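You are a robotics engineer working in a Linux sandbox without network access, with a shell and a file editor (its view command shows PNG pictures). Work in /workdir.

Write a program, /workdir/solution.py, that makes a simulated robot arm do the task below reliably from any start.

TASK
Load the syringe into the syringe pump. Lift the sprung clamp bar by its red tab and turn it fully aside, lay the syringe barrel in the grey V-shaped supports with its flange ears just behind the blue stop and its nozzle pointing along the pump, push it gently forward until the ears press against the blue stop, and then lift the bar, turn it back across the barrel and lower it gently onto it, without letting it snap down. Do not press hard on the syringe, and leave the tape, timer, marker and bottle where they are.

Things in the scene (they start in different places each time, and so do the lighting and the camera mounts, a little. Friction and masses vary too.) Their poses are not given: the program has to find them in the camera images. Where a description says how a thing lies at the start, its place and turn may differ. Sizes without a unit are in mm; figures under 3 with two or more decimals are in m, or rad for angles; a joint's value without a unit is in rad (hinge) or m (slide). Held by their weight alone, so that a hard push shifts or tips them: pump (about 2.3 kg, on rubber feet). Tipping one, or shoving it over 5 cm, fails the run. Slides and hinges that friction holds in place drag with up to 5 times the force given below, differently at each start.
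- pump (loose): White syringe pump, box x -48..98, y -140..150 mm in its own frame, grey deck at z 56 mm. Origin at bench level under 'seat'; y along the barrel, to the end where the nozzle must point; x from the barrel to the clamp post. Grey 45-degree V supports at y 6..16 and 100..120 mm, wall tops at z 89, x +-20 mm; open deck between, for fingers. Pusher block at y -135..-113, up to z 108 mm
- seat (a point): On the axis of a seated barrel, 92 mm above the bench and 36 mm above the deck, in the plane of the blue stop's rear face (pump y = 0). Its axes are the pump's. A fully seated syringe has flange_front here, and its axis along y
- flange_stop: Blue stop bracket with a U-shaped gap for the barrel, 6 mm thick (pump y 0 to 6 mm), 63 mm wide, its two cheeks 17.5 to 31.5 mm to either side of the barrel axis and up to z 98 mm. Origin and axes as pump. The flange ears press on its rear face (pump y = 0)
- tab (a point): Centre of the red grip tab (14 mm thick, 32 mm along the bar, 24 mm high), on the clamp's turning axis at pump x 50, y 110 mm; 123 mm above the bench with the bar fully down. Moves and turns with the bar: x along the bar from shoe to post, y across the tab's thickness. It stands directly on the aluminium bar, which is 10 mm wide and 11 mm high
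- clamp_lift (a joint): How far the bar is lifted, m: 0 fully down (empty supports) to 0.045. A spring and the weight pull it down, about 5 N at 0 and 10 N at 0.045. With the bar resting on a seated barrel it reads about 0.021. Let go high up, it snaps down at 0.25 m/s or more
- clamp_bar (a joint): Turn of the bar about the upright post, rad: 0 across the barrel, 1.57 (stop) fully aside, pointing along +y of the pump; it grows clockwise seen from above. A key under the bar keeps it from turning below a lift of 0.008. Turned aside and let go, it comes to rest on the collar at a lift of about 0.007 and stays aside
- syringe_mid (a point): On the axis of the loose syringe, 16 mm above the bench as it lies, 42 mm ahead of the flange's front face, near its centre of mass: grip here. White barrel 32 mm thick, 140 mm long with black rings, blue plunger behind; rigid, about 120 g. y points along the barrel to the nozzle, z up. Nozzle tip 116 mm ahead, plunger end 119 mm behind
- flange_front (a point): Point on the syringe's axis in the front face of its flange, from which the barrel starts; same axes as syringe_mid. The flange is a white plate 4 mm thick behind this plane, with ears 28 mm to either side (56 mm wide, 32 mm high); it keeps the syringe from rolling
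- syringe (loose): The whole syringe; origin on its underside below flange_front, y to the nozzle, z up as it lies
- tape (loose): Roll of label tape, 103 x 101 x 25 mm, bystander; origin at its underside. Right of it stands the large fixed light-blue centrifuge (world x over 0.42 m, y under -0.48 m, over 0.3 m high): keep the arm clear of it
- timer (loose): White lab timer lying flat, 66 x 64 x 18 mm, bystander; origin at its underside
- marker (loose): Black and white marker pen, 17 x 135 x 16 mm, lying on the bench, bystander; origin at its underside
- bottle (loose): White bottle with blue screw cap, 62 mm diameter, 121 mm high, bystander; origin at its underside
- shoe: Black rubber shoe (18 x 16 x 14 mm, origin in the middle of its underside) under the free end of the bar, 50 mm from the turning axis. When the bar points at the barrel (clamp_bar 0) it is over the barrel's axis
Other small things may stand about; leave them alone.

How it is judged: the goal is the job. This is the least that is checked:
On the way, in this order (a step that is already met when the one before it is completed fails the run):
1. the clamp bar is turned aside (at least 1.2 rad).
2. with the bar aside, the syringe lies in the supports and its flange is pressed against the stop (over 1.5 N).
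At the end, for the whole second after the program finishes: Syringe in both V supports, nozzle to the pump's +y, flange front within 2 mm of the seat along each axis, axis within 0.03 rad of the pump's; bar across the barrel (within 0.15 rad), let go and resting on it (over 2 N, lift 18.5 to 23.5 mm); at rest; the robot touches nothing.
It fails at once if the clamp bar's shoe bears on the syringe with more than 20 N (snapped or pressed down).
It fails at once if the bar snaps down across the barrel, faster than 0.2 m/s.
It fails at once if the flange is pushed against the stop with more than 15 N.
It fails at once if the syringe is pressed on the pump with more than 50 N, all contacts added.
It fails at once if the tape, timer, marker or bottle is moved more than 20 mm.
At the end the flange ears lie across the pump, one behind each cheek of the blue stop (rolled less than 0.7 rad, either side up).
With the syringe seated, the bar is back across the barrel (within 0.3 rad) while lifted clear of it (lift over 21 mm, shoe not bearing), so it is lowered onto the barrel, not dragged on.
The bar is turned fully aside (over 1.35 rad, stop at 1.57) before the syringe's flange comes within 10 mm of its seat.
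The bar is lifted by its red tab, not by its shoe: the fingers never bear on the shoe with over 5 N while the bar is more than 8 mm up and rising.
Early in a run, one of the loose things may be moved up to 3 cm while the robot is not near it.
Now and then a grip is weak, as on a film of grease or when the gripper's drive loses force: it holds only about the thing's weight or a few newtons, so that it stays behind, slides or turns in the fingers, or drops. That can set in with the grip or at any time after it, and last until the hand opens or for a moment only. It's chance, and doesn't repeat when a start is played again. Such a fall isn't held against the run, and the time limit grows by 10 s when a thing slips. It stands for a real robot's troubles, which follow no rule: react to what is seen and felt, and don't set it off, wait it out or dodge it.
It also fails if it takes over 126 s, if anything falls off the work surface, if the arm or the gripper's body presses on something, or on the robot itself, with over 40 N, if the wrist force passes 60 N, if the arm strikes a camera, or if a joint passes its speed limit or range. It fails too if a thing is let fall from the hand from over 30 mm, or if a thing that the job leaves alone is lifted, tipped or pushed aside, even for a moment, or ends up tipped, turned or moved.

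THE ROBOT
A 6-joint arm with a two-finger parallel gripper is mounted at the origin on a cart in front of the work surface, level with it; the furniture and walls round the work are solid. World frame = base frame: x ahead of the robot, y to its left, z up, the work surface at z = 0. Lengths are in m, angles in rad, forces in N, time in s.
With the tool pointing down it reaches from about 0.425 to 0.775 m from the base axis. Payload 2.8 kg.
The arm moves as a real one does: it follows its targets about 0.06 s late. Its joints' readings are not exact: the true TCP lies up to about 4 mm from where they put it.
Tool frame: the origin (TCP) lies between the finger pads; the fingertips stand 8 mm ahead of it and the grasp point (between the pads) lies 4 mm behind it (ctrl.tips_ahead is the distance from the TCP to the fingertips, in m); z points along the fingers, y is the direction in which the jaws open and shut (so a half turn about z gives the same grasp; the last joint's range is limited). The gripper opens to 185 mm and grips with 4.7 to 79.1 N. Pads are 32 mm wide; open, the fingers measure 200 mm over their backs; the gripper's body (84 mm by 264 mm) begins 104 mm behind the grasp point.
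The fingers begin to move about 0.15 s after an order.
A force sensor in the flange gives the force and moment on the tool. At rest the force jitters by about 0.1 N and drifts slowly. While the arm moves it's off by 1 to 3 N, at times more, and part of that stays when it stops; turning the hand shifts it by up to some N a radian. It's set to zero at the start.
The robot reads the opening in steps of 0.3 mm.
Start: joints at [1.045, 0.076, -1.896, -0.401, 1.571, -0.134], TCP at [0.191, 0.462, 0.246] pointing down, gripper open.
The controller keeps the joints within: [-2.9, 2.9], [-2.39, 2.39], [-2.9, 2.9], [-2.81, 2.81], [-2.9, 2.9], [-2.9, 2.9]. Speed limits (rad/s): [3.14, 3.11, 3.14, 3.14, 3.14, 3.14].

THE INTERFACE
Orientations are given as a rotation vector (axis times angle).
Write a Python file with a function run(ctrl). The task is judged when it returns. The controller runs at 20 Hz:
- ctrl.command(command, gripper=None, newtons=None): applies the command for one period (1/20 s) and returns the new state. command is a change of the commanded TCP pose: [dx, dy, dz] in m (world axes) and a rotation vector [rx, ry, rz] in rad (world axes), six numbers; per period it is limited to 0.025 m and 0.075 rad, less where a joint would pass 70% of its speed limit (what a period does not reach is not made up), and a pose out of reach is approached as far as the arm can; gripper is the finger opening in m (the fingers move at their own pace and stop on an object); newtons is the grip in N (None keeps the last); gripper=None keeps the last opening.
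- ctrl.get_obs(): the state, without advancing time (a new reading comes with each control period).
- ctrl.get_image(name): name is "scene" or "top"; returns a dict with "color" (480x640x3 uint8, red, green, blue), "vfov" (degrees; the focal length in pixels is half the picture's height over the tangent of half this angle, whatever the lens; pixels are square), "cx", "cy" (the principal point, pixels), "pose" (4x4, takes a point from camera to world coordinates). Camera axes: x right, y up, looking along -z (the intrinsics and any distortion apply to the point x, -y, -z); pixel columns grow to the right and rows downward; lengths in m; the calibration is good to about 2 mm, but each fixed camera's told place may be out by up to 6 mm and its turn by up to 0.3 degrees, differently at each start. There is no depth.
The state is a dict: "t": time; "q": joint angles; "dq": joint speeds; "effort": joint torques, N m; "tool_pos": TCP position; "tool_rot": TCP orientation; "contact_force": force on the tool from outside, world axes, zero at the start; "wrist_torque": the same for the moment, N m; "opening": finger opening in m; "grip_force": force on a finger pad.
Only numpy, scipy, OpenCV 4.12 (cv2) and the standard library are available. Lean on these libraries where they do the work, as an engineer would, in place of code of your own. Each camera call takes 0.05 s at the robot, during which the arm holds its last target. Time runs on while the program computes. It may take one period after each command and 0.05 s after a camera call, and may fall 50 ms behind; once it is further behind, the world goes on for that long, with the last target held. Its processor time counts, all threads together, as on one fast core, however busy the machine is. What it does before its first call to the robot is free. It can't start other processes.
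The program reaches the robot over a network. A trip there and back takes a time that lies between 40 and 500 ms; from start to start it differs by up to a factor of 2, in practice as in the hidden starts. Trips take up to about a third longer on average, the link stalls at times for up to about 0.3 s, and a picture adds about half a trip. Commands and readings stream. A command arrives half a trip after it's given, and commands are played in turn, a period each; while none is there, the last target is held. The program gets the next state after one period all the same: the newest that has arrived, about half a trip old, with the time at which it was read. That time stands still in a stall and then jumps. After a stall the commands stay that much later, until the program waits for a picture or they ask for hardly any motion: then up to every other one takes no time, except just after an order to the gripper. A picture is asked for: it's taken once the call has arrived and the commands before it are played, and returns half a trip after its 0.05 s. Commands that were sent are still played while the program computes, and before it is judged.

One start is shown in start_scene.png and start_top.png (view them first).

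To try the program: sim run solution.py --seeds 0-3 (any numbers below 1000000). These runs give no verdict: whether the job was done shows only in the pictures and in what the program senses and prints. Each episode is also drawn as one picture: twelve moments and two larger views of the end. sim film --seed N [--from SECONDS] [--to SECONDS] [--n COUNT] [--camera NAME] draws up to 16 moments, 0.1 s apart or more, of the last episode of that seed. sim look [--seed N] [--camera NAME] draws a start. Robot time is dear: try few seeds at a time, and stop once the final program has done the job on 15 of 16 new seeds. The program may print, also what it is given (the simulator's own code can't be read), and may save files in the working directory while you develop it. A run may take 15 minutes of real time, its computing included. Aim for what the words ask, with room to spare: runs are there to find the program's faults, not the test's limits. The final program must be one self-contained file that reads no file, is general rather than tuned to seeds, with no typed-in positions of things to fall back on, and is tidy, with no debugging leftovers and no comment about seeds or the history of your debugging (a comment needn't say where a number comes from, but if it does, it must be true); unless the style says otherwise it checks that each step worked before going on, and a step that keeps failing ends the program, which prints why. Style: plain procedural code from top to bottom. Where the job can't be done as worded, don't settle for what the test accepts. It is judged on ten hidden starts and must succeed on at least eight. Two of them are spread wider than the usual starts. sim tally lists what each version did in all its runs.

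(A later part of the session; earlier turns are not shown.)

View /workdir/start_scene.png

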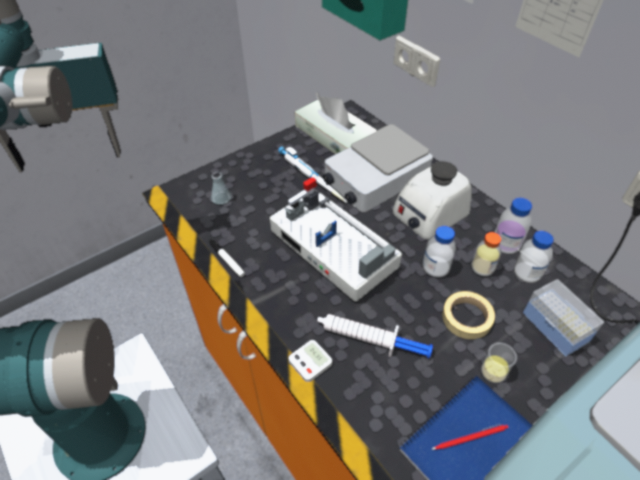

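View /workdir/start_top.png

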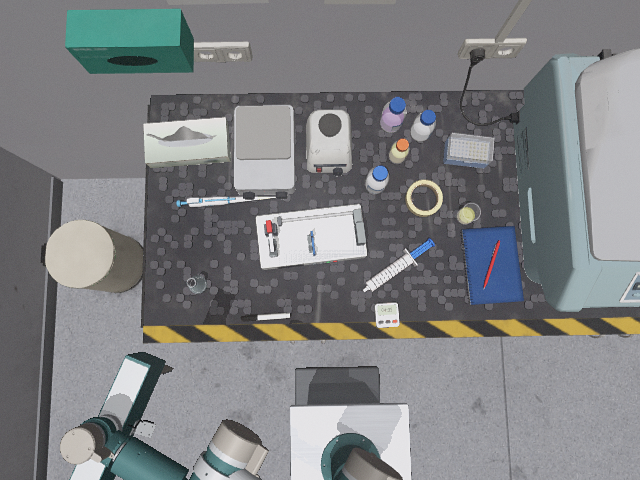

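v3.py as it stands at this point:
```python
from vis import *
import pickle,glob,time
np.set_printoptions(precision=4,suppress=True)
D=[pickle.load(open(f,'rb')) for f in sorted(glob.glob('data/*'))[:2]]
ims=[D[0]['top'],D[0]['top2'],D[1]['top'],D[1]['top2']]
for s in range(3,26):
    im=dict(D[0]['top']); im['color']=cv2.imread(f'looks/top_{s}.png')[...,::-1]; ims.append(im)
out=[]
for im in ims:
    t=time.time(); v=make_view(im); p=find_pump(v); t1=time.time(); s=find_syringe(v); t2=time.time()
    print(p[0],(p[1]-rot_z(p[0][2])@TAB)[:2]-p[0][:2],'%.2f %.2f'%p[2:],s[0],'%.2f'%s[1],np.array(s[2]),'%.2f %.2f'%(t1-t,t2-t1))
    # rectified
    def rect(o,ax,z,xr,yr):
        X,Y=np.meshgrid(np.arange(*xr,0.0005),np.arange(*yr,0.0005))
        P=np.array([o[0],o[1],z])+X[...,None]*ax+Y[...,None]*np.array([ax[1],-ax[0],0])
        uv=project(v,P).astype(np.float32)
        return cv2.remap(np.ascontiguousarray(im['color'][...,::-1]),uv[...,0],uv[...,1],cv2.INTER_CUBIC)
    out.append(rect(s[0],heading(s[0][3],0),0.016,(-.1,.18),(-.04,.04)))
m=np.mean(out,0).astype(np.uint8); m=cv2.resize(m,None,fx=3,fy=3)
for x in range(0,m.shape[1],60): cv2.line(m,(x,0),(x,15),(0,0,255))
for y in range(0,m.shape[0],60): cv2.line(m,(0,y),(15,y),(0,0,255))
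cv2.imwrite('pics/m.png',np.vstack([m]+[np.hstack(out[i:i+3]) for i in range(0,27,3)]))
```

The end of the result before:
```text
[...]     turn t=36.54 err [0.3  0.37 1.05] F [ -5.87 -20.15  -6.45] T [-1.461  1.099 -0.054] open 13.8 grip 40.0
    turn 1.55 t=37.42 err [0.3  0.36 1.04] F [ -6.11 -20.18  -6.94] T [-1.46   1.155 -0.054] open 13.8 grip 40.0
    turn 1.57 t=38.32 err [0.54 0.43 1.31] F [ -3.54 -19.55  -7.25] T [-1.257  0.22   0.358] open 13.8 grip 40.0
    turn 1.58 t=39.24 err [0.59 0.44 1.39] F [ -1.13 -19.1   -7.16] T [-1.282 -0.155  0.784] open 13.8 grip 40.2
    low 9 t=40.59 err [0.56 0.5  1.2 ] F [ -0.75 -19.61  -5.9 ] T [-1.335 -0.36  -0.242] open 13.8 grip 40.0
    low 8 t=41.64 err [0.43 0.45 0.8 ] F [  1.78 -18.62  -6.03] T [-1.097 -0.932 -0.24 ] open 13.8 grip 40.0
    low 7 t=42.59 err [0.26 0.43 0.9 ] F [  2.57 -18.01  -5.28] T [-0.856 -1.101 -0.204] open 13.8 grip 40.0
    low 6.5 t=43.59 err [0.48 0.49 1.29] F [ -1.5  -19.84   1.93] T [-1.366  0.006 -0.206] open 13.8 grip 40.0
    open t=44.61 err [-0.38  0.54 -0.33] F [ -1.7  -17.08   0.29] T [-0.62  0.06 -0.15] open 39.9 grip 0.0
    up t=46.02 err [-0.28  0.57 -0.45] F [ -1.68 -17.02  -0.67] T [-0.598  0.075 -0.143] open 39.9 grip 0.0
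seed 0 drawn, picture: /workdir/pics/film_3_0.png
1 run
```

```bash
cd /workdir; cat > plot.py <<'E'
import pickle,sys,numpy as np,cv2
def plot(LOG,t0=0,t1=1e9,out='pics/p.png'):
    i=np.arange(len(LOG)); T=np.array([l[2]['t'] for l in LOG]); m=(T>=t0)&(T<=t1); L=[l for l,k in zip(LOG,m) if k]; T=T[m]
    S=[('F',np.array([l[2]['contact_force'] for l in L])),('Tq',np.array([l[2]['wrist_torque'] for l in L])),
       ('err mm',np.clip(np.array([(l[2]['tool_pos']-l[1][:3])*1e3 for l in L]),-3,3)),('open/grip',np.array([[l[2]['opening']*1e3,l[2]['grip_force']] for l in L])),('z',np.array([[l[2]['tool_pos'][2]*1e3,l[1][2]*1e3] for l in L]))]
    W,H=1800,250; im=np.full((H*len(S),W,3),255,np.uint8); X=60+(T-T[0])/(T[-1]-T[0])*(W-70)
    for k,(n,Y) in enumerate(S):
        if n in('F','Tq'): Y=Y-Y[0]
        lo,hi=Y.min(),Y.max()+1e-6
        f=lambda y:k*H+H-15-(y-lo)/(hi-lo)*(H-30)
        for y in np.linspace(lo,hi,6): cv2.line(im,(60,int(f(y))),(W,int(f(y))),(225,225,225)); cv2.putText(im,'%.2f'%y,(0,int(f(y))),0,.4,(0,0,0))
        for j in range(Y.shape[1]): cv2.polylines(im,[np.c_[X,f(Y[:,j])].astype(np.int32)],False,[(0,0,255),(0,160,0),(255,0,0)][j],1,cv2.LINE_AA)
        cv2.putText(im,n,(70,k*H+20),0,.6,(0,0,0))
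    last=None;c=0
    for x,l,t in zip(X,L,T):
        if l[0]!=last: last=l[0]; c+=1; cv2.line(im,(int(x),0),(int(x),len(im)),(180,180,180)); cv2.putText(im,'%s %.1f'%(last,t),(int(x),35+14*(c%4)),0,.4,(0,0,0))
    cv2.imwrite(out,im)
if __name__=='__main__':
    plot(pickle.load(open(sys.argv[1],'rb'))[0],*map(float,sys.argv[2:]))
E
python3 plot.py e1.pkl; python3 -c "
import pickle,cv2,numpy as np
L,I=pickle.load(open('e1.pkl','rb'))
print([(a,b) for a,b,_,_ in I])
im=[i[2]['color'][...,::-1] for i in I]
cv2.imwrite('pics/m.png',np.vstack([np.hstack(im[2:5]),np.hstack([im[5],im[6],cv2.resize(im[4][120:280,180:393],(640,480),interpolation=cv2.INTER_CUBIC)])]))
"
```

View /workdir/pics/p.png

View /workdir/pics/m.png

View /workdir/pics/film_3_0.png

```text
[('start', 'top'), ('start', 'scene'), ('over', 'scene'), ('over', 'top'), ('calx', 'scene'), ('up', 'scene'), ('up', 'top')]
```

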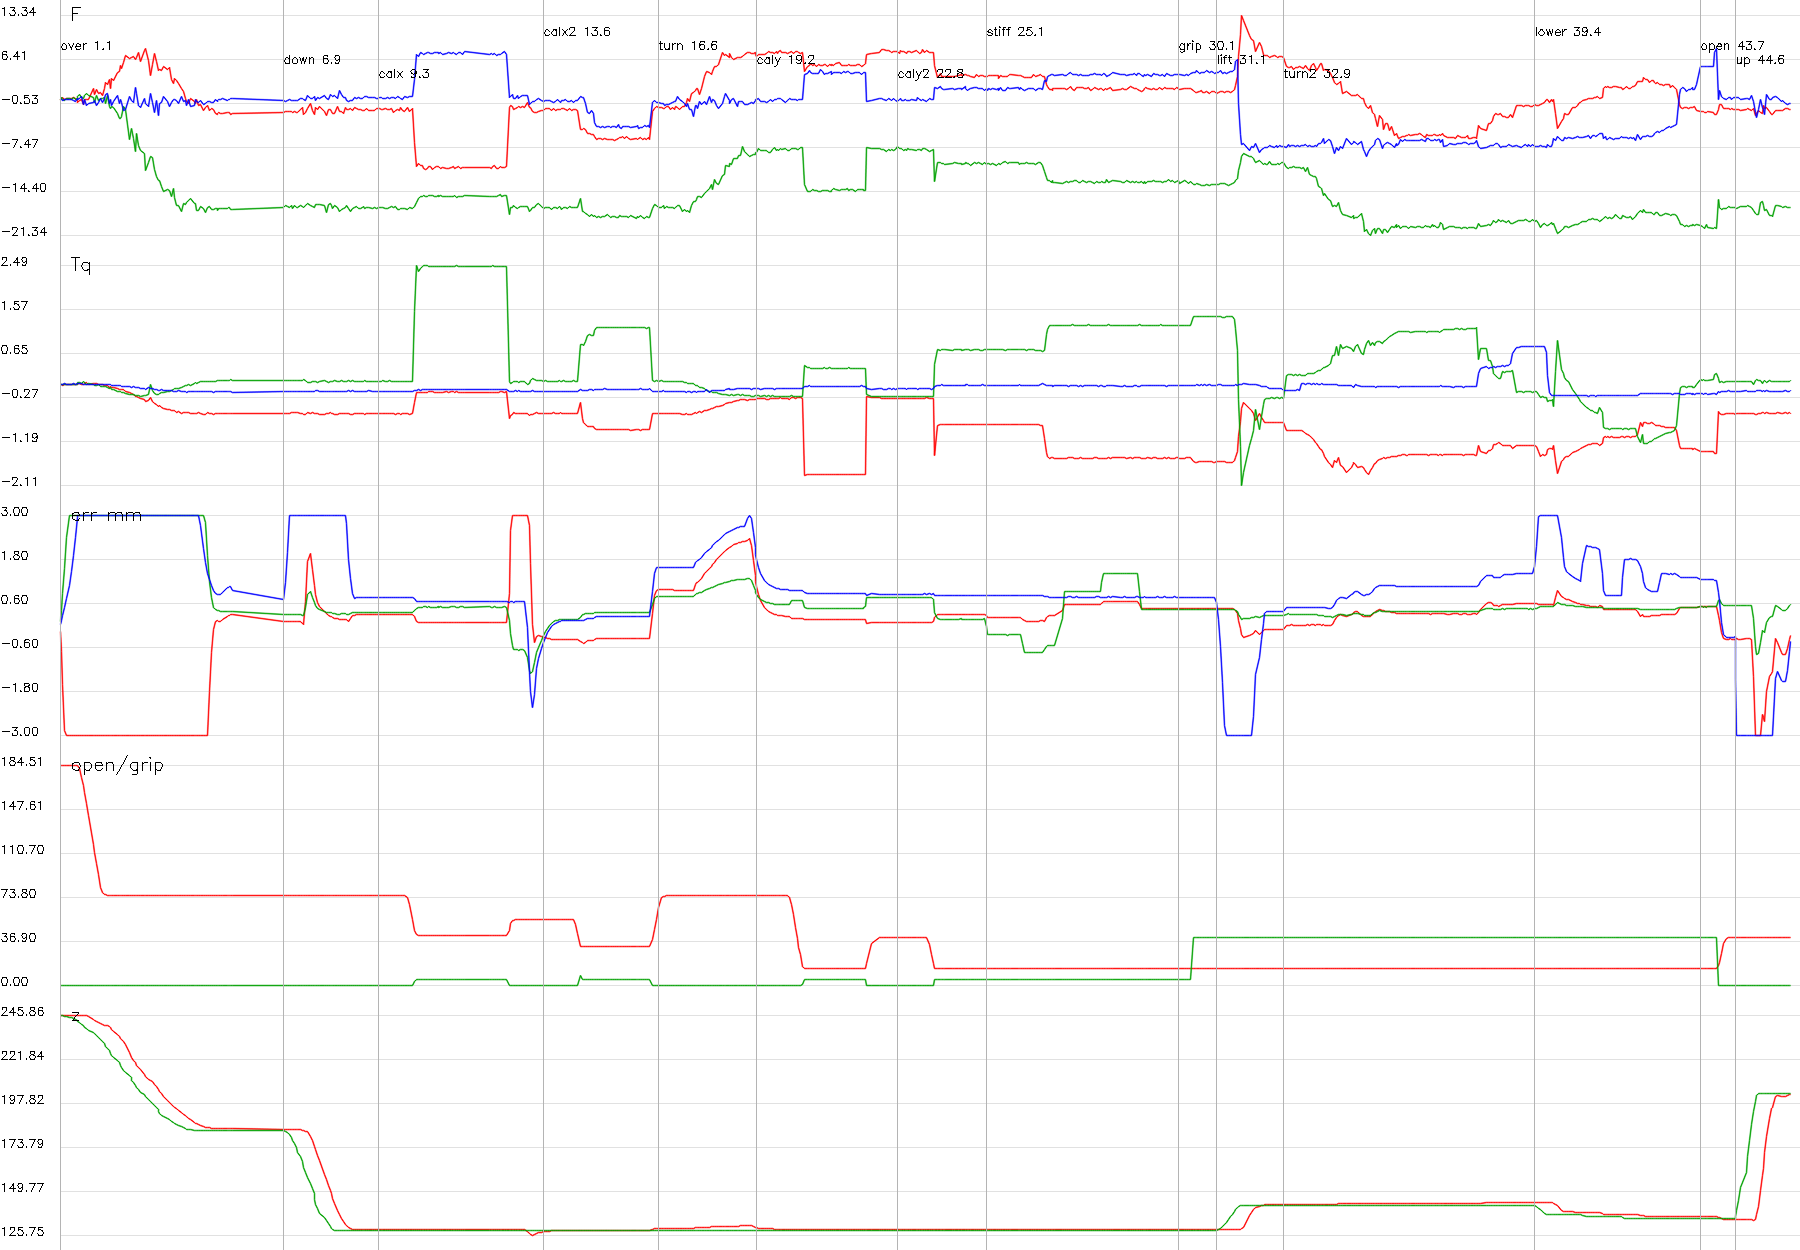

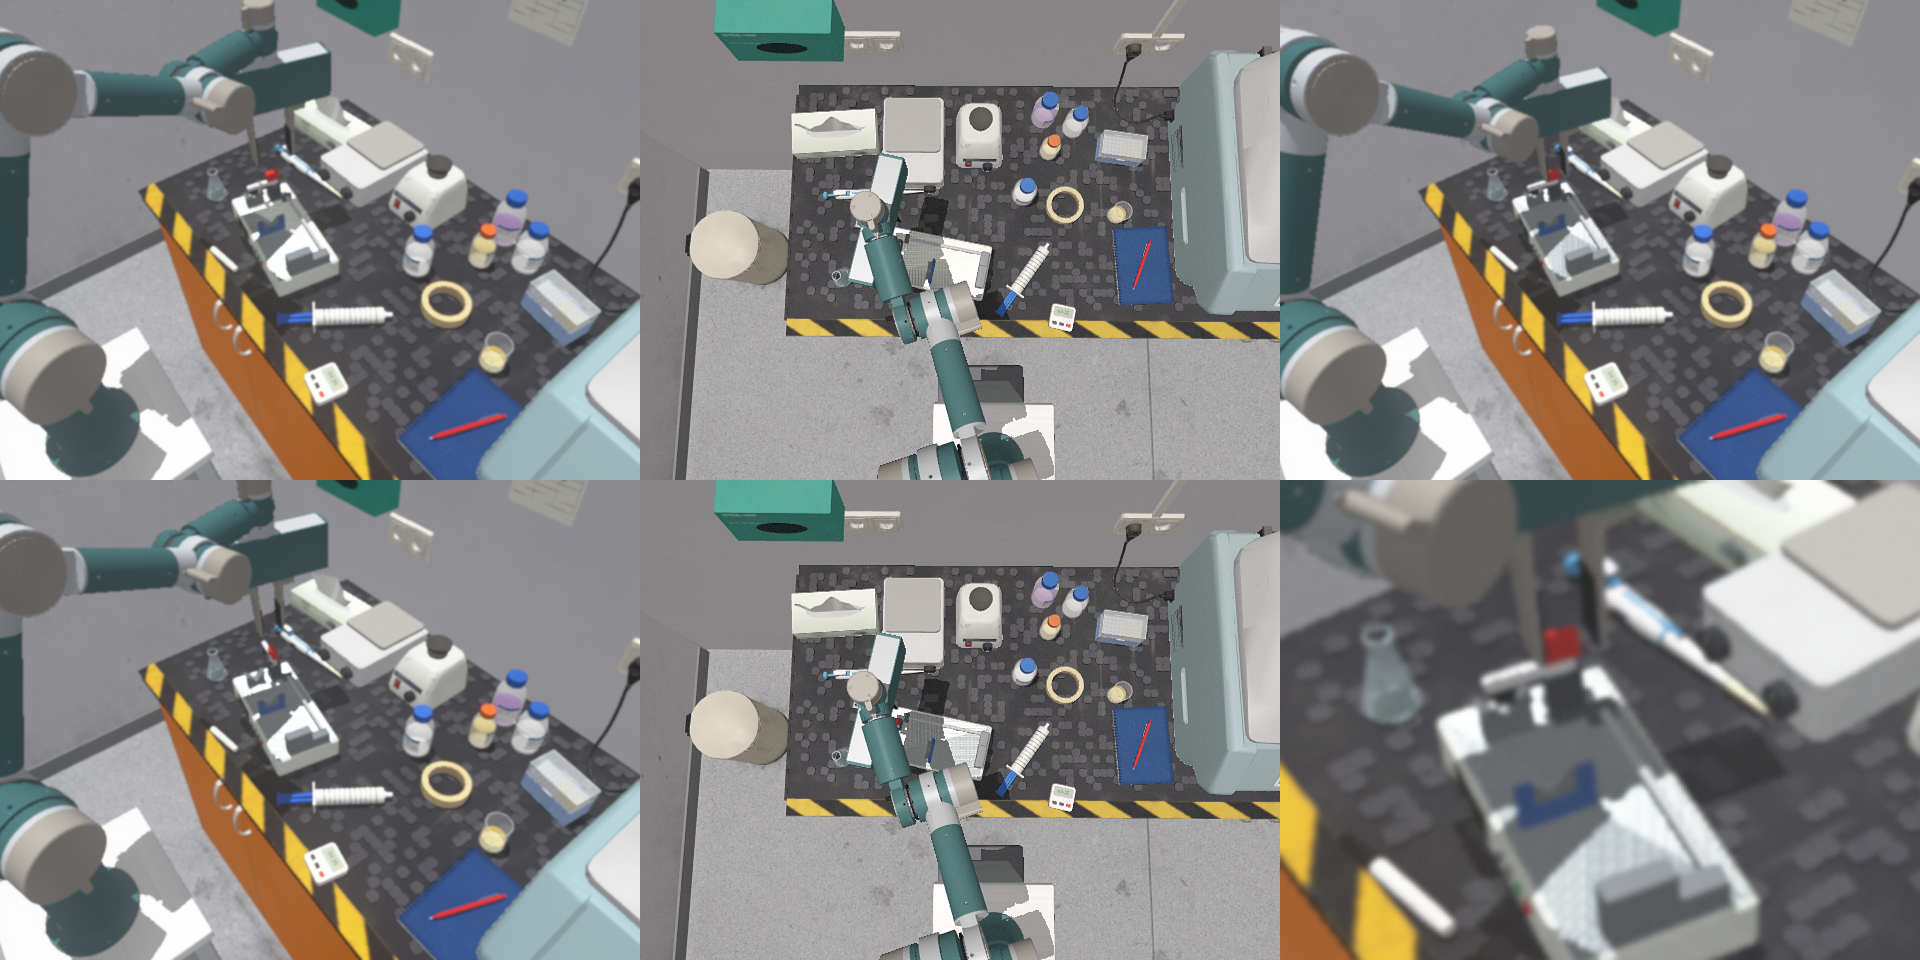

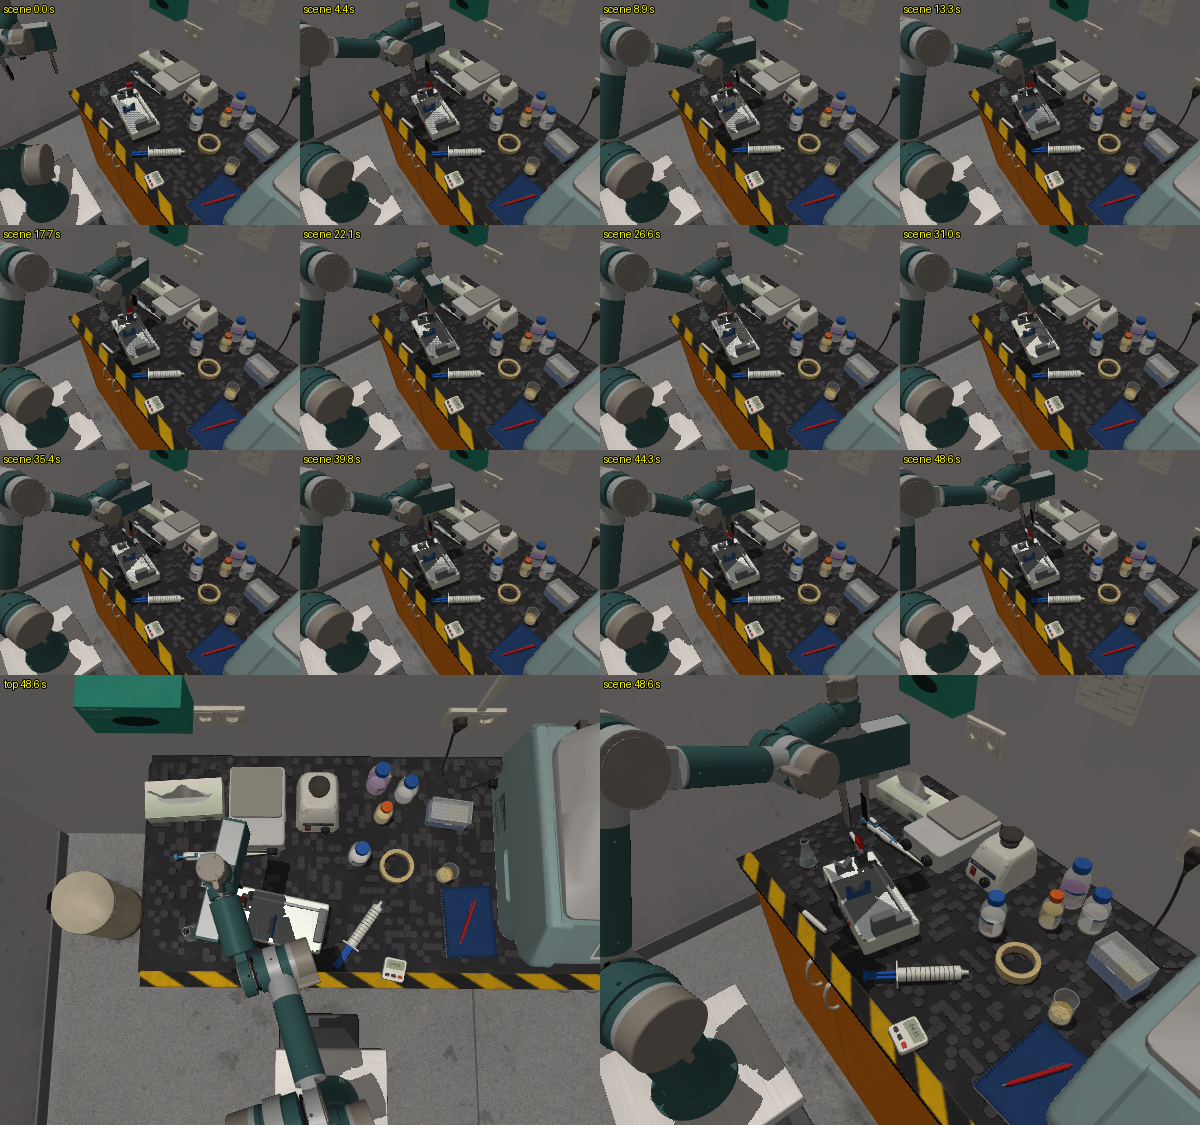

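```bash
cd /workdir; cat > e2_.py <<'E'
def run(ctrl):
    try: go(ctrl)
    finally: pickle.dump((LOG,IMS),open('e2.pkl','wb'))
def force(obs): return np.mean([o['contact_force'] for o in obs[-4:]],0)
def creep(ctrl,d,L,v,F0,th):
    t=None
    for i in range(int(L/v*20)):
        p=arm['pose'].copy(); p[:3]+=d*v/20; o=step(ctrl,p)
        if -(o['contact_force']-F0)@d>th: return o
    print('no contact'); return o
def go(ctrl):
    init(ctrl); tag('start')
    snap(ctrl,'scene'); top=make_view(snap(ctrl,'top'))
    pump,tab,_,_=find_pump(top); syr=find_syringe(top)[0]; yaw=pump[2]; R=rot_z(yaw); Z=np.array([0,0,1.]); tab0=tab.copy()
    print(pump,tab,syr)
    tag('over'); move(ctrl,tab+Z*0.05,yaw+np.pi/2,gripper=0.0,newtons=4.7); hold(ctrl,.3); snap(ctrl,'scene')
    move(ctrl,tab+Z*0.027,speed=0.06); F0=force(hold(ctrl,.8))
    tag('zt'); o=creep(ctrl,-Z,0.014,0.003,F0,3); rep('zt',hold(ctrl,.8)); dz=o['tool_pos'][2]-0.143; print('dz',dz); tab[2]+=dz
    move(ctrl,tab+Z*0.025); hold(ctrl,.6,gripper=0.07)
    tag('down'); move(ctrl,tab+Z*0.002,speed=0.06); hold(ctrl,.5)
    def cal(w,ax,name):
        tag(name); F0=force(hold(ctrl,0.3))
        F,o=rep(name,hold(ctrl,1.4,gripper=0.0,newtons=4.7)); f=(F-F0)@ax
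        d=(o['tool_pos']-tab)@ax+np.sign(f)*max(o['opening']-w,0)/2+f*0.075e-3
        print(name,f,d)
        return ax*d
    tab=tab+cal(0.032,R[:,0],'calx')
    hold(ctrl,0.4,gripper=0.07);tag('turn'); move(ctrl,tab+Z*0.002,yaw); hold(ctrl,0.5)
    tab=tab+cal(0.014,R[:,1],'caly')
    hold(ctrl,0.4,gripper=0.04); move(ctrl,tab+Z*0.002); rep('pre',hold(ctrl,0.8))
    tag('grip'); rep('grip',hold(ctrl,1,gripper=0,newtons=20))
    tag('key')
    for a in (0.02,0.04,0.06,0): move(ctrl,tab+Z*0.002,yaw-a); rep('key %g'%a,hold(ctrl,.8))
    tag('lift'); move(ctrl,tab+Z*0.016,speed=0.03); rep('lift',hold(ctrl,.8))
    tag('turn2'); move(ctrl,tab+Z*0.016,yaw-1.555,spin=0.9); F0,_=rep('turn',hold(ctrl,.8))
    tag('lower'); o=creep(ctrl,-Z,0.012,0.003,F0,3); print('lift',o['tool_pos'][2]-tab[2]-0.002); rep('low',hold(ctrl,.5))
    tag('open'); hold(ctrl,.4,gripper=0.05)
    tag('up'); move(ctrl,tab+Z*0.07); hold(ctrl,.2); snap(ctrl,'scene')
    tag('park'); move(ctrl,[0.36,0.45,0.22]); snap(ctrl,'scene'); top=make_view(snap(ctrl,'top'),(tab-tab0)*[1,1,0])
    syr=find_syringe(top)[0]; g=syr[:3]+0.052*heading(syr[3],0); print(syr)
    py=(syr[3]+np.pi+np.pi+0.3)%(2*np.pi)-np.pi-0.3
    O=tab-R@TAB
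    tag('tosyr'); move(ctrl,[g[0],g[1],0.2],py,speed=.3); move(ctrl,[g[0],g[1],0.016+dz],speed=.15); rep('at',hold(ctrl,.7))
    tag('pick'); rep('pick',hold(ctrl,1,gripper=0,newtons=30))
    tag('raise'); move(ctrl,[g[0],g[1],0.145+dz],speed=.15)
    tag('carry'); move(ctrl,O+R@[0,-0.07,0.145],yaw-np.pi/2); snap(ctrl,'scene'); snap(ctrl,'top')
    move(ctrl,O+R@[0,0.043,0.135]); hold(ctrl,.2); snap(ctrl,'scene'); snap(ctrl,'top')
    tag('lay'); move(ctrl,O+R@[0,0.043,0.097],speed=0.04); F0,_=rep('lay',hold(ctrl,.8)); o=creep(ctrl,-Z,0.01,0.003,F0,2.5); print('laid',R.T@(o['tool_pos']-O)); rep('laid',hold(ctrl,.6))
    tag('rel'); hold(ctrl,.5,gripper=0.045); move(ctrl,O+R@[0,0.043,0.135]); move(ctrl,O+R@[0,-0.04,0.135],gripper=0.030); hold(ctrl,.2); snap(ctrl,'scene'); snap(ctrl,'top')
    tag('behind'); move(ctrl,O+R@[0,-0.04,0.092],speed=0.06); F0,_=rep('behind',hold(ctrl,.8))
    tag('push'); move(ctrl,O+R@[0,-0.025,0.092],speed=0.012); rep('near',hold(ctrl,.6)); o=creep(ctrl,R[:,1],0.012,0.0015,F0,3.5); print('pushed',R.T@(o['tool_pos']-O)); rep('pushed',hold(ctrl,1)); snap(ctrl,'scene')
    tag('back'); move(ctrl,O+R@[0,-0.03,0.092],speed=0.03); rep('back',hold(ctrl,.6)); move(ctrl,O+R@[0,-0.03,0.185])
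    tag('totab'); move(ctrl,tab+Z*0.06,yaw-1.555,gripper=0.04); hold(ctrl,.2); snap(ctrl,'scene'); snap(ctrl,'top')
    move(ctrl,tab+Z*0.009,speed=0.08); hold(ctrl,.5); tab=tab+cal(0.014,R[:,0],'calx3')
    hold(ctrl,0.4,gripper=0.03); move(ctrl,tab+Z*0.009); rep('pre',hold(ctrl,0.8))
    tag('grip'); rep('grip',hold(ctrl,1,gripper=0,newtons=20))
    tag('lift'); move(ctrl,tab+Z*0.030,speed=0.03); rep('lift',hold(ctrl,.8))
    tag('turn3'); move(ctrl,tab+Z*0.030,yaw-0.01,spin=0.9); F0,_=rep('turn',hold(ctrl,.8))
    tag('lower'); o=creep(ctrl,-Z,0.012,0.002,F0,3); print('lift',o['tool_pos'][2]-tab[2]-0.002); rep('low',hold(ctrl,.8))
    tag('open'); rep('open',hold(ctrl,.9,gripper=0.05))
    tag('up'); move(ctrl,tab+Z*0.08); hold(ctrl,.2); snap(ctrl,'scene'); snap(ctrl,'top')
E
cat vis.py mot.py e2_.py > e2.py; sim run e2.py --seeds 1; python3 plot.py e2.pkl 0 45; cp pics/p.png pics/p1.png;  python3 plot.py e2.pkl 45 130; python3 -c "
import pickle,cv2,numpy as np
L,I=pickle.load(open('e2.pkl','rb'))
print([(a,b) for a,b,_,_ in I])
im=[cv2.resize(i[2]['color'][130:330,200:440,::-1],None,fx=2,fy=2,interpolation=cv2.INTER_CUBIC) for i in I][1:]
im+= [im[0]*0]*4
cv2.imwrite('pics/m.png',np.vstack([np.hstack(im[i:i+4]) for i in range(0,16,4)]))
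"
```

View /workdir/pics/p1.png

View /workdir/pics/p.png

View /workdir/pics/m.png

```text
seed 1: ran (95.17 s, 0.12 s of it while the program computed)
  peaks (forces smoothed over 0.04 s; joint_speed as a share of its limit): {'wrist_N': 22.24, 'joint_speed': 0.49}
  printed:
    [0.55077559 0.12005153 0.17818916] [0.58131357 0.2375391  0.123     ] [ 0.52183154 -0.20461869  0.016       2.97233489  0.        ]
    zt t=10.03 err [0.95 0.48 2.23] F [-4.83  1.02 12.23] T [-0.534  1.719 -0.061] open 0.6 grip 5.7
    dz 0.00010988355023497376
    calx t=13.63 err [0.51 0.33 0.88] F [ 7.54  3.52 -1.8 ] T [ 0.269 -1.298  0.025] open 31.9 grip 4.7
    calx 5.296436399347052 0.0009602213910964315
    caly t=18.16 err [ 0.86 -1.66  0.79] F [-6.87 -9.77  0.53] T [-2.391  0.453  0.027] open 18.7 grip 4.7
    caly -8.879206373780448 -0.0048130580445866645
    pre t=19.58 err [ 0.37  0.66 -0.05] F [-5.18 -0.84 -0.04] T [-0.025  0.022 -0.022] open 39.9 grip 0.0
    grip t=20.56 err [0.41 0.03 0.82] F [-5.7  -2.23 -0.1 ] T [-0.4    0.116  0.037] open 13.8 grip 20.0
    key 0.02 t=21.42 err [0.41 0.03 0.82] F [-5.6  -2.37  0.17] T [-0.414  0.096  0.06 ] open 13.8 grip 20.0
    key 0.04 t=22.33 err [0.4  0.03 0.81] F [-6.04 -2.21 -0.05] T [-0.43   0.098  0.05 ] open 13.8 grip 20.0
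    key 0.06 t=23.25 err [0.4  0.03 0.81] F [-5.74 -1.89  0.65] T [-0.452  0.079  0.057] open 13.8 grip 20.0
    key 0 t=24.15 err [0.36 0.14 0.82] F [-4.76 -3.56  0.07] T [-0.789 -0.048 -0.091] open 13.8 grip 20.0
    lift t=25.73 err [-1.49  0.61 -0.69] F [-9.41 -3.72 -7.02] T [-0.961  1.117 -0.044] open 13.8 grip 20.0
    turn t=29.26 err [-1.21  0.67 -0.13] F [-12.35   3.17  -7.61] T [-0.894  0.724 -0.072] open 13.8 grip 20.0
    lift 0.007846726875176126
    low t=32.87 err [1.06 1.35 2.96] F [-18.9    4.44   9.15] T [-0.561  2.712 -0.13 ] open 13.8 grip 20.0
    [ 0.51463882 -0.2277206   0.016       2.9720675   0.        ]
    at t=44.11 err [0.26 0.46 0.56] F [-7.29  0.12  1.08] T [-0.023  0.028 -0.049] open 50.0 grip 0.0
    pick t=45.07 err [0.22 0.52 0.56] F [-6.72 -0.03  1.99] T [-0.113 -0.128 -0.046] open 31.6 grip 30.0
    lay t=53.78 err [0.22 0.43 0.7 ] F [-9.11  6.97 -0.39] T [ 0.005  0.05  -0.163] open 31.6 grip 30.0
    laid [0.00078365 0.04336815 0.09269492]
    laid t=56.80 err [1.01 0.53 2.38] F [-19.89   3.73  19.32] T [-0.828  2.843  0.197] open 31.6 grip 30.0
    behind t=61.71 err [0.16 0.47 0.56] F [-8.91  6.48  0.56] T [-0.012  0.055 -0.156] open 30.1 grip 0.0
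    near t=64.32 err [0.16 0.35 0.72] F [-8.25  6.    0.04] T [-0.074 -0.033 -0.151] open 30.1 grip 0.2
    pushed [ 0.00036278 -0.01912666  0.0929981 ]
    pushed t=69.65 err [ 0.45 -0.54  1.01] F [-8.09  0.14  0.45] T [-1.472 -0.118 -0.026] open 30.1 grip 3.1
    back t=71.45 err [0.12 0.52 1.  ] F [-8.94  7.09 -0.14] T [ 0.01   0.05  -0.163] open 30.1 grip 0.0
    calx3 t=77.63 err [0.23 0.35 0.48] F [-4.05  8.39 -1.46] T [ 0.37  -1.163 -0.132] open 14.1 grip 4.7
    calx3 4.901215999127538 0.0007159149286288895
    pre t=78.92 err [0.25 0.32 1.21] F [-9.06  6.66  0.57] T [ 0.001  0.055 -0.166] open 30.1 grip 0.0
    grip t=79.92 err [0.2  0.31 0.76] F [-10.76   6.53   3.09] T [-0.09   0.647 -0.145] open 13.8 grip 20.0
    lift t=81.83 err [-0.17  0.21  0.36] F [-9.38  6.73 -8.24] T [ 0.081  0.104 -0.075] open 13.8 grip 20.0
    turn t=85.31 err [0.8  1.06 1.47] F [-7.73  1.17 -8.02] T [ 0.28   0.518 -0.099] open 13.8 grip 20.0
    lift 0.021818754498037773
    low t=91.01 err [1.09 0.96 3.23] F [-10.76   3.17   2.62] T [ 0.777  1.64  -0.035] open 13.8 grip 20.0
    open t=91.92 err [ 1.42 -0.55  1.63] F [-5.4  -0.46  0.52] T [-0.019  0.019 -0.022] open 50.0 grip 0.0
seed 1 drawn, picture: /workdir/pics/film_4_1.png
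1 run
[('start', 'scene'), ('start', 'top'), ('over', 'scene'), ('up', 'scene'), ('park', 'scene'), ('park', 'top'), ('carry', 'scene'), ('carry', 'top'), ('carry', 'scene'), ('carry', 'top'), ('rel', 'scene'), ('rel', 'top'), ('push', 'scene'), ('totab', 'scene'), ('totab', 'top'), ('up', 'scene'), ('up', 'top')]
```

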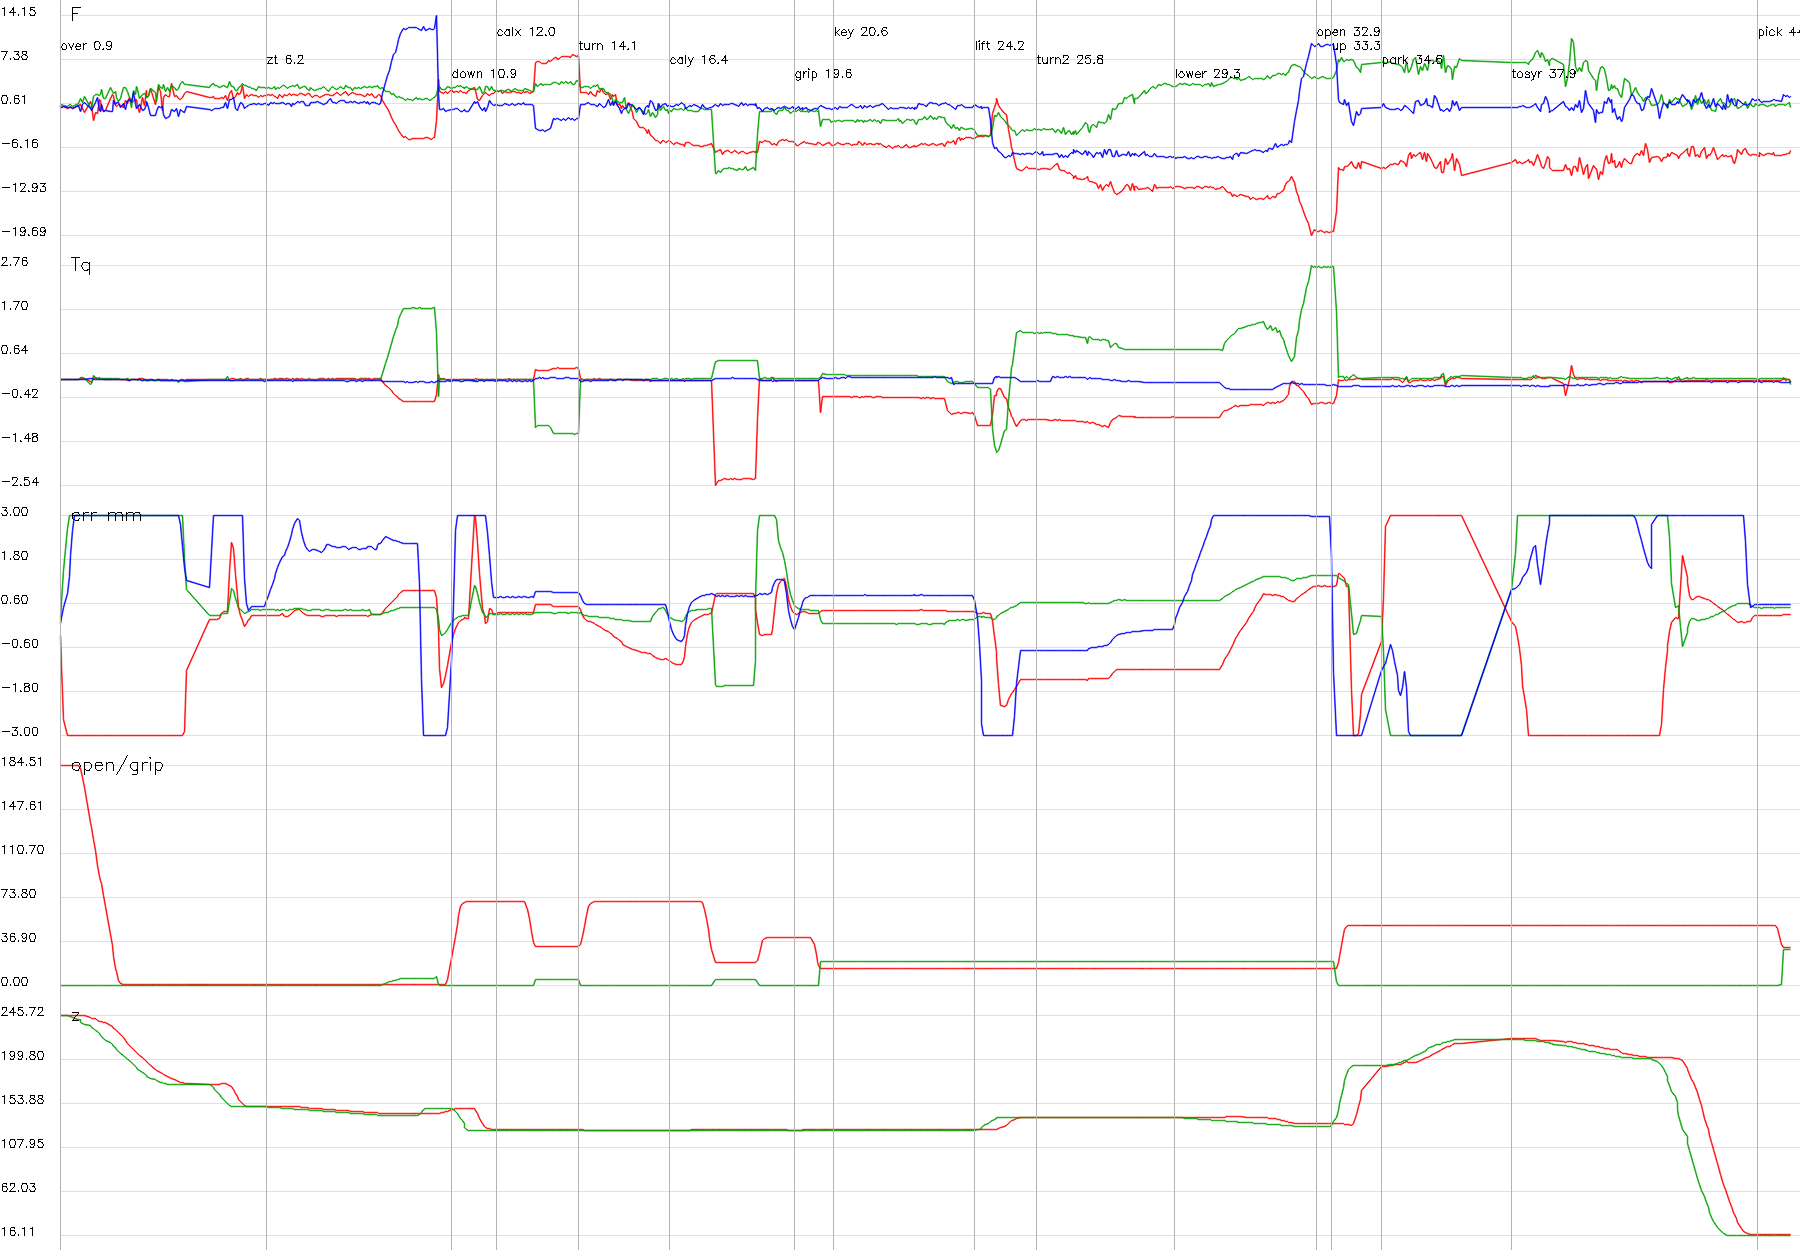

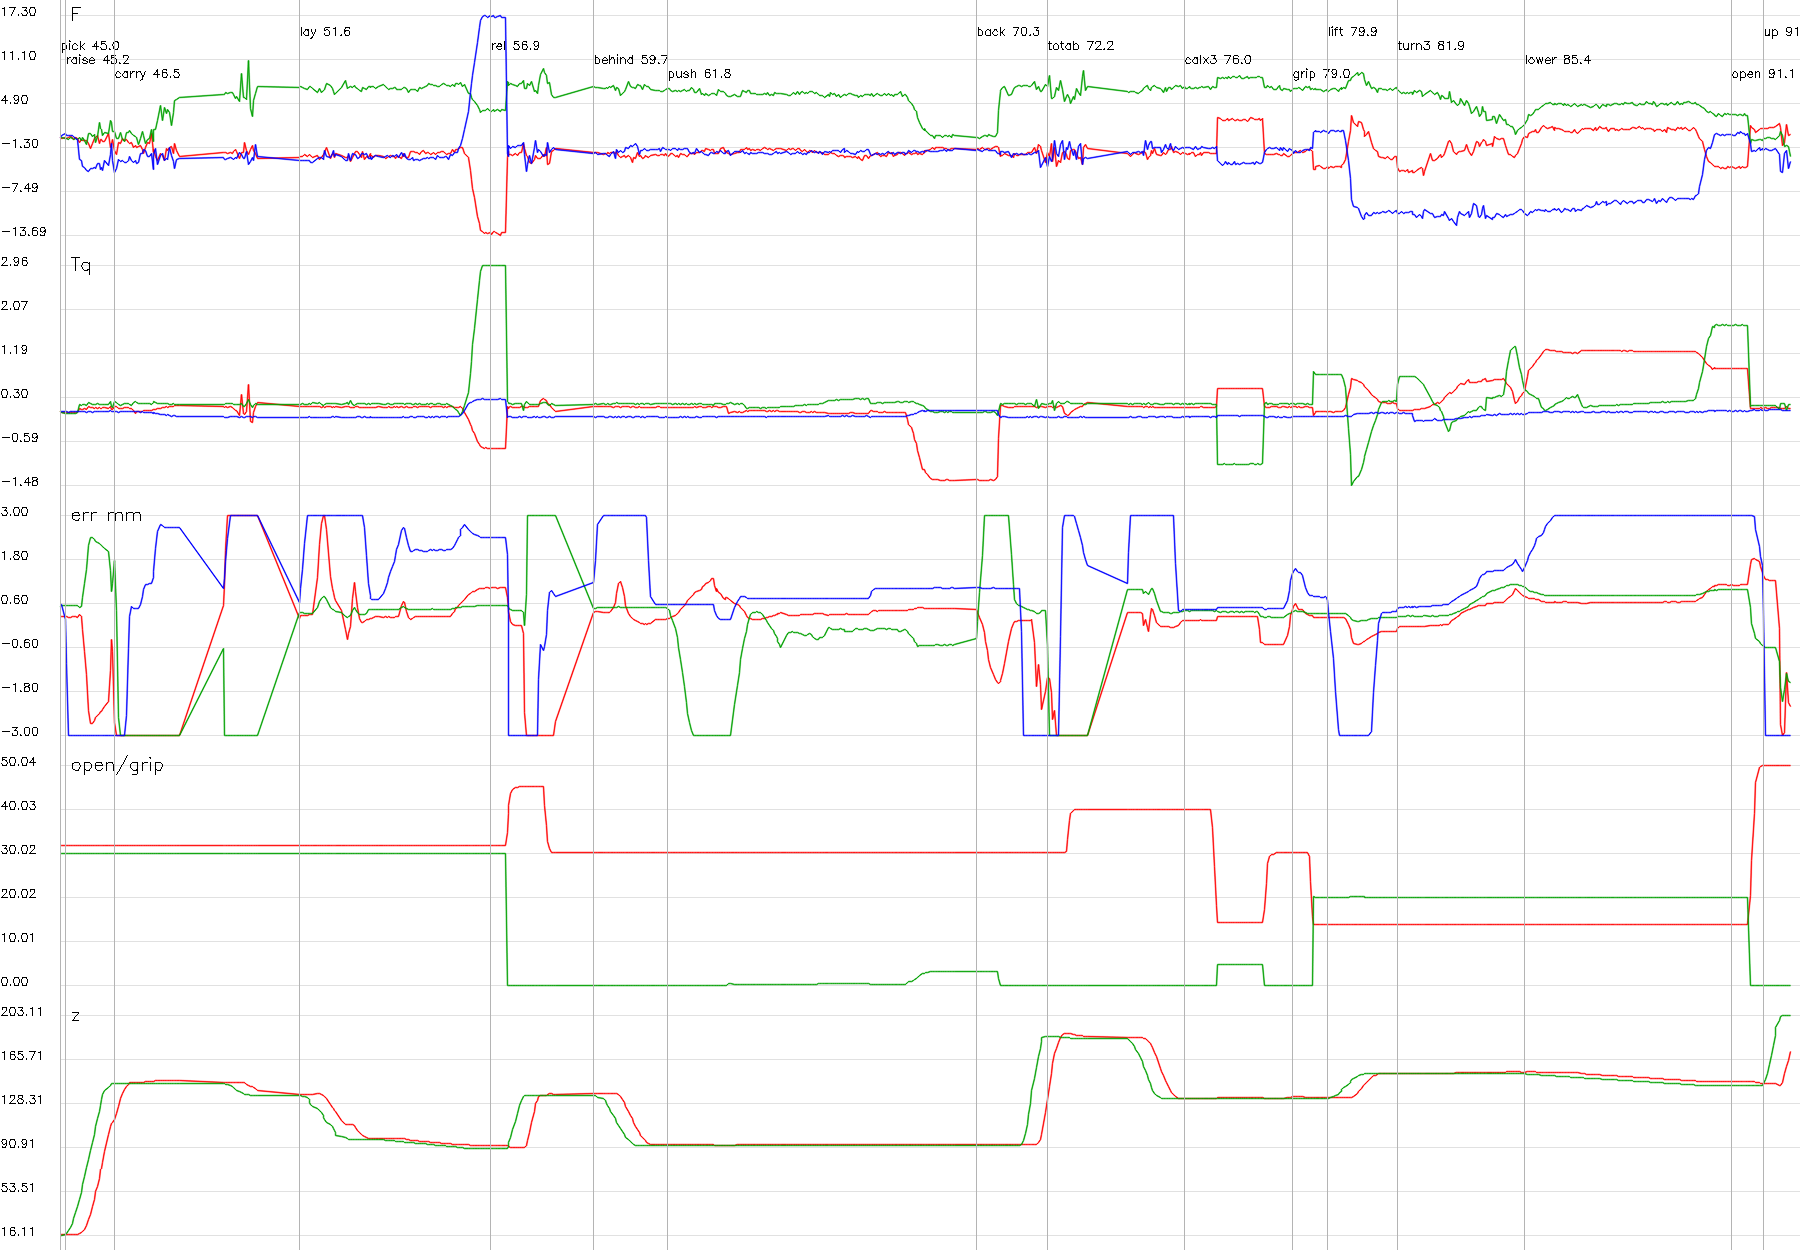

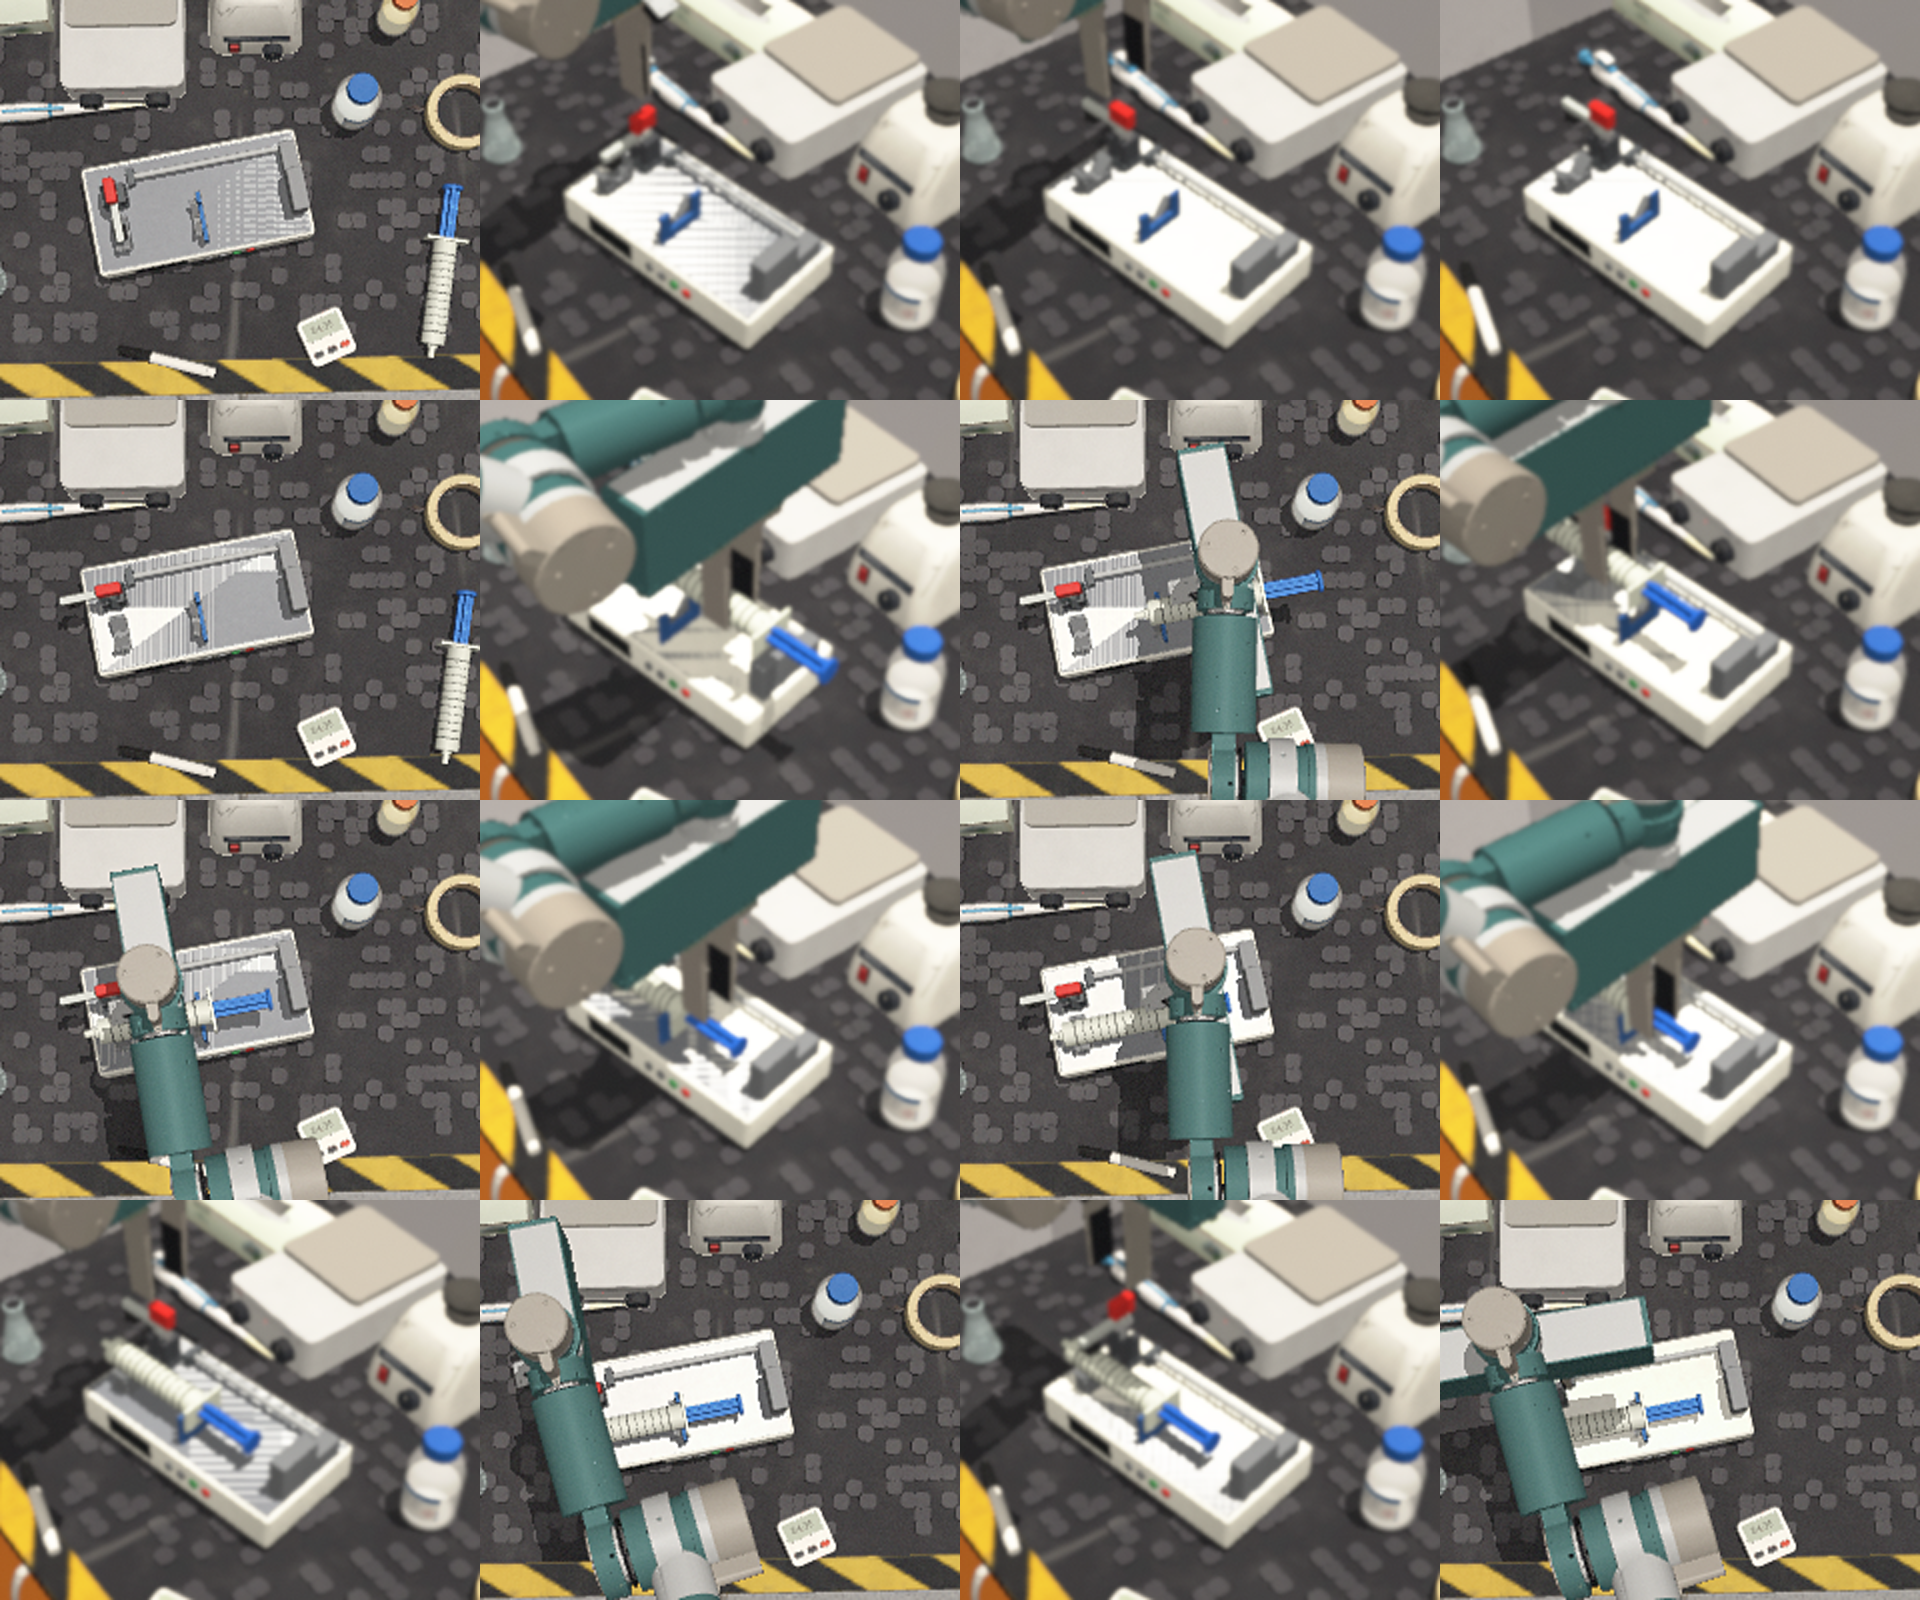

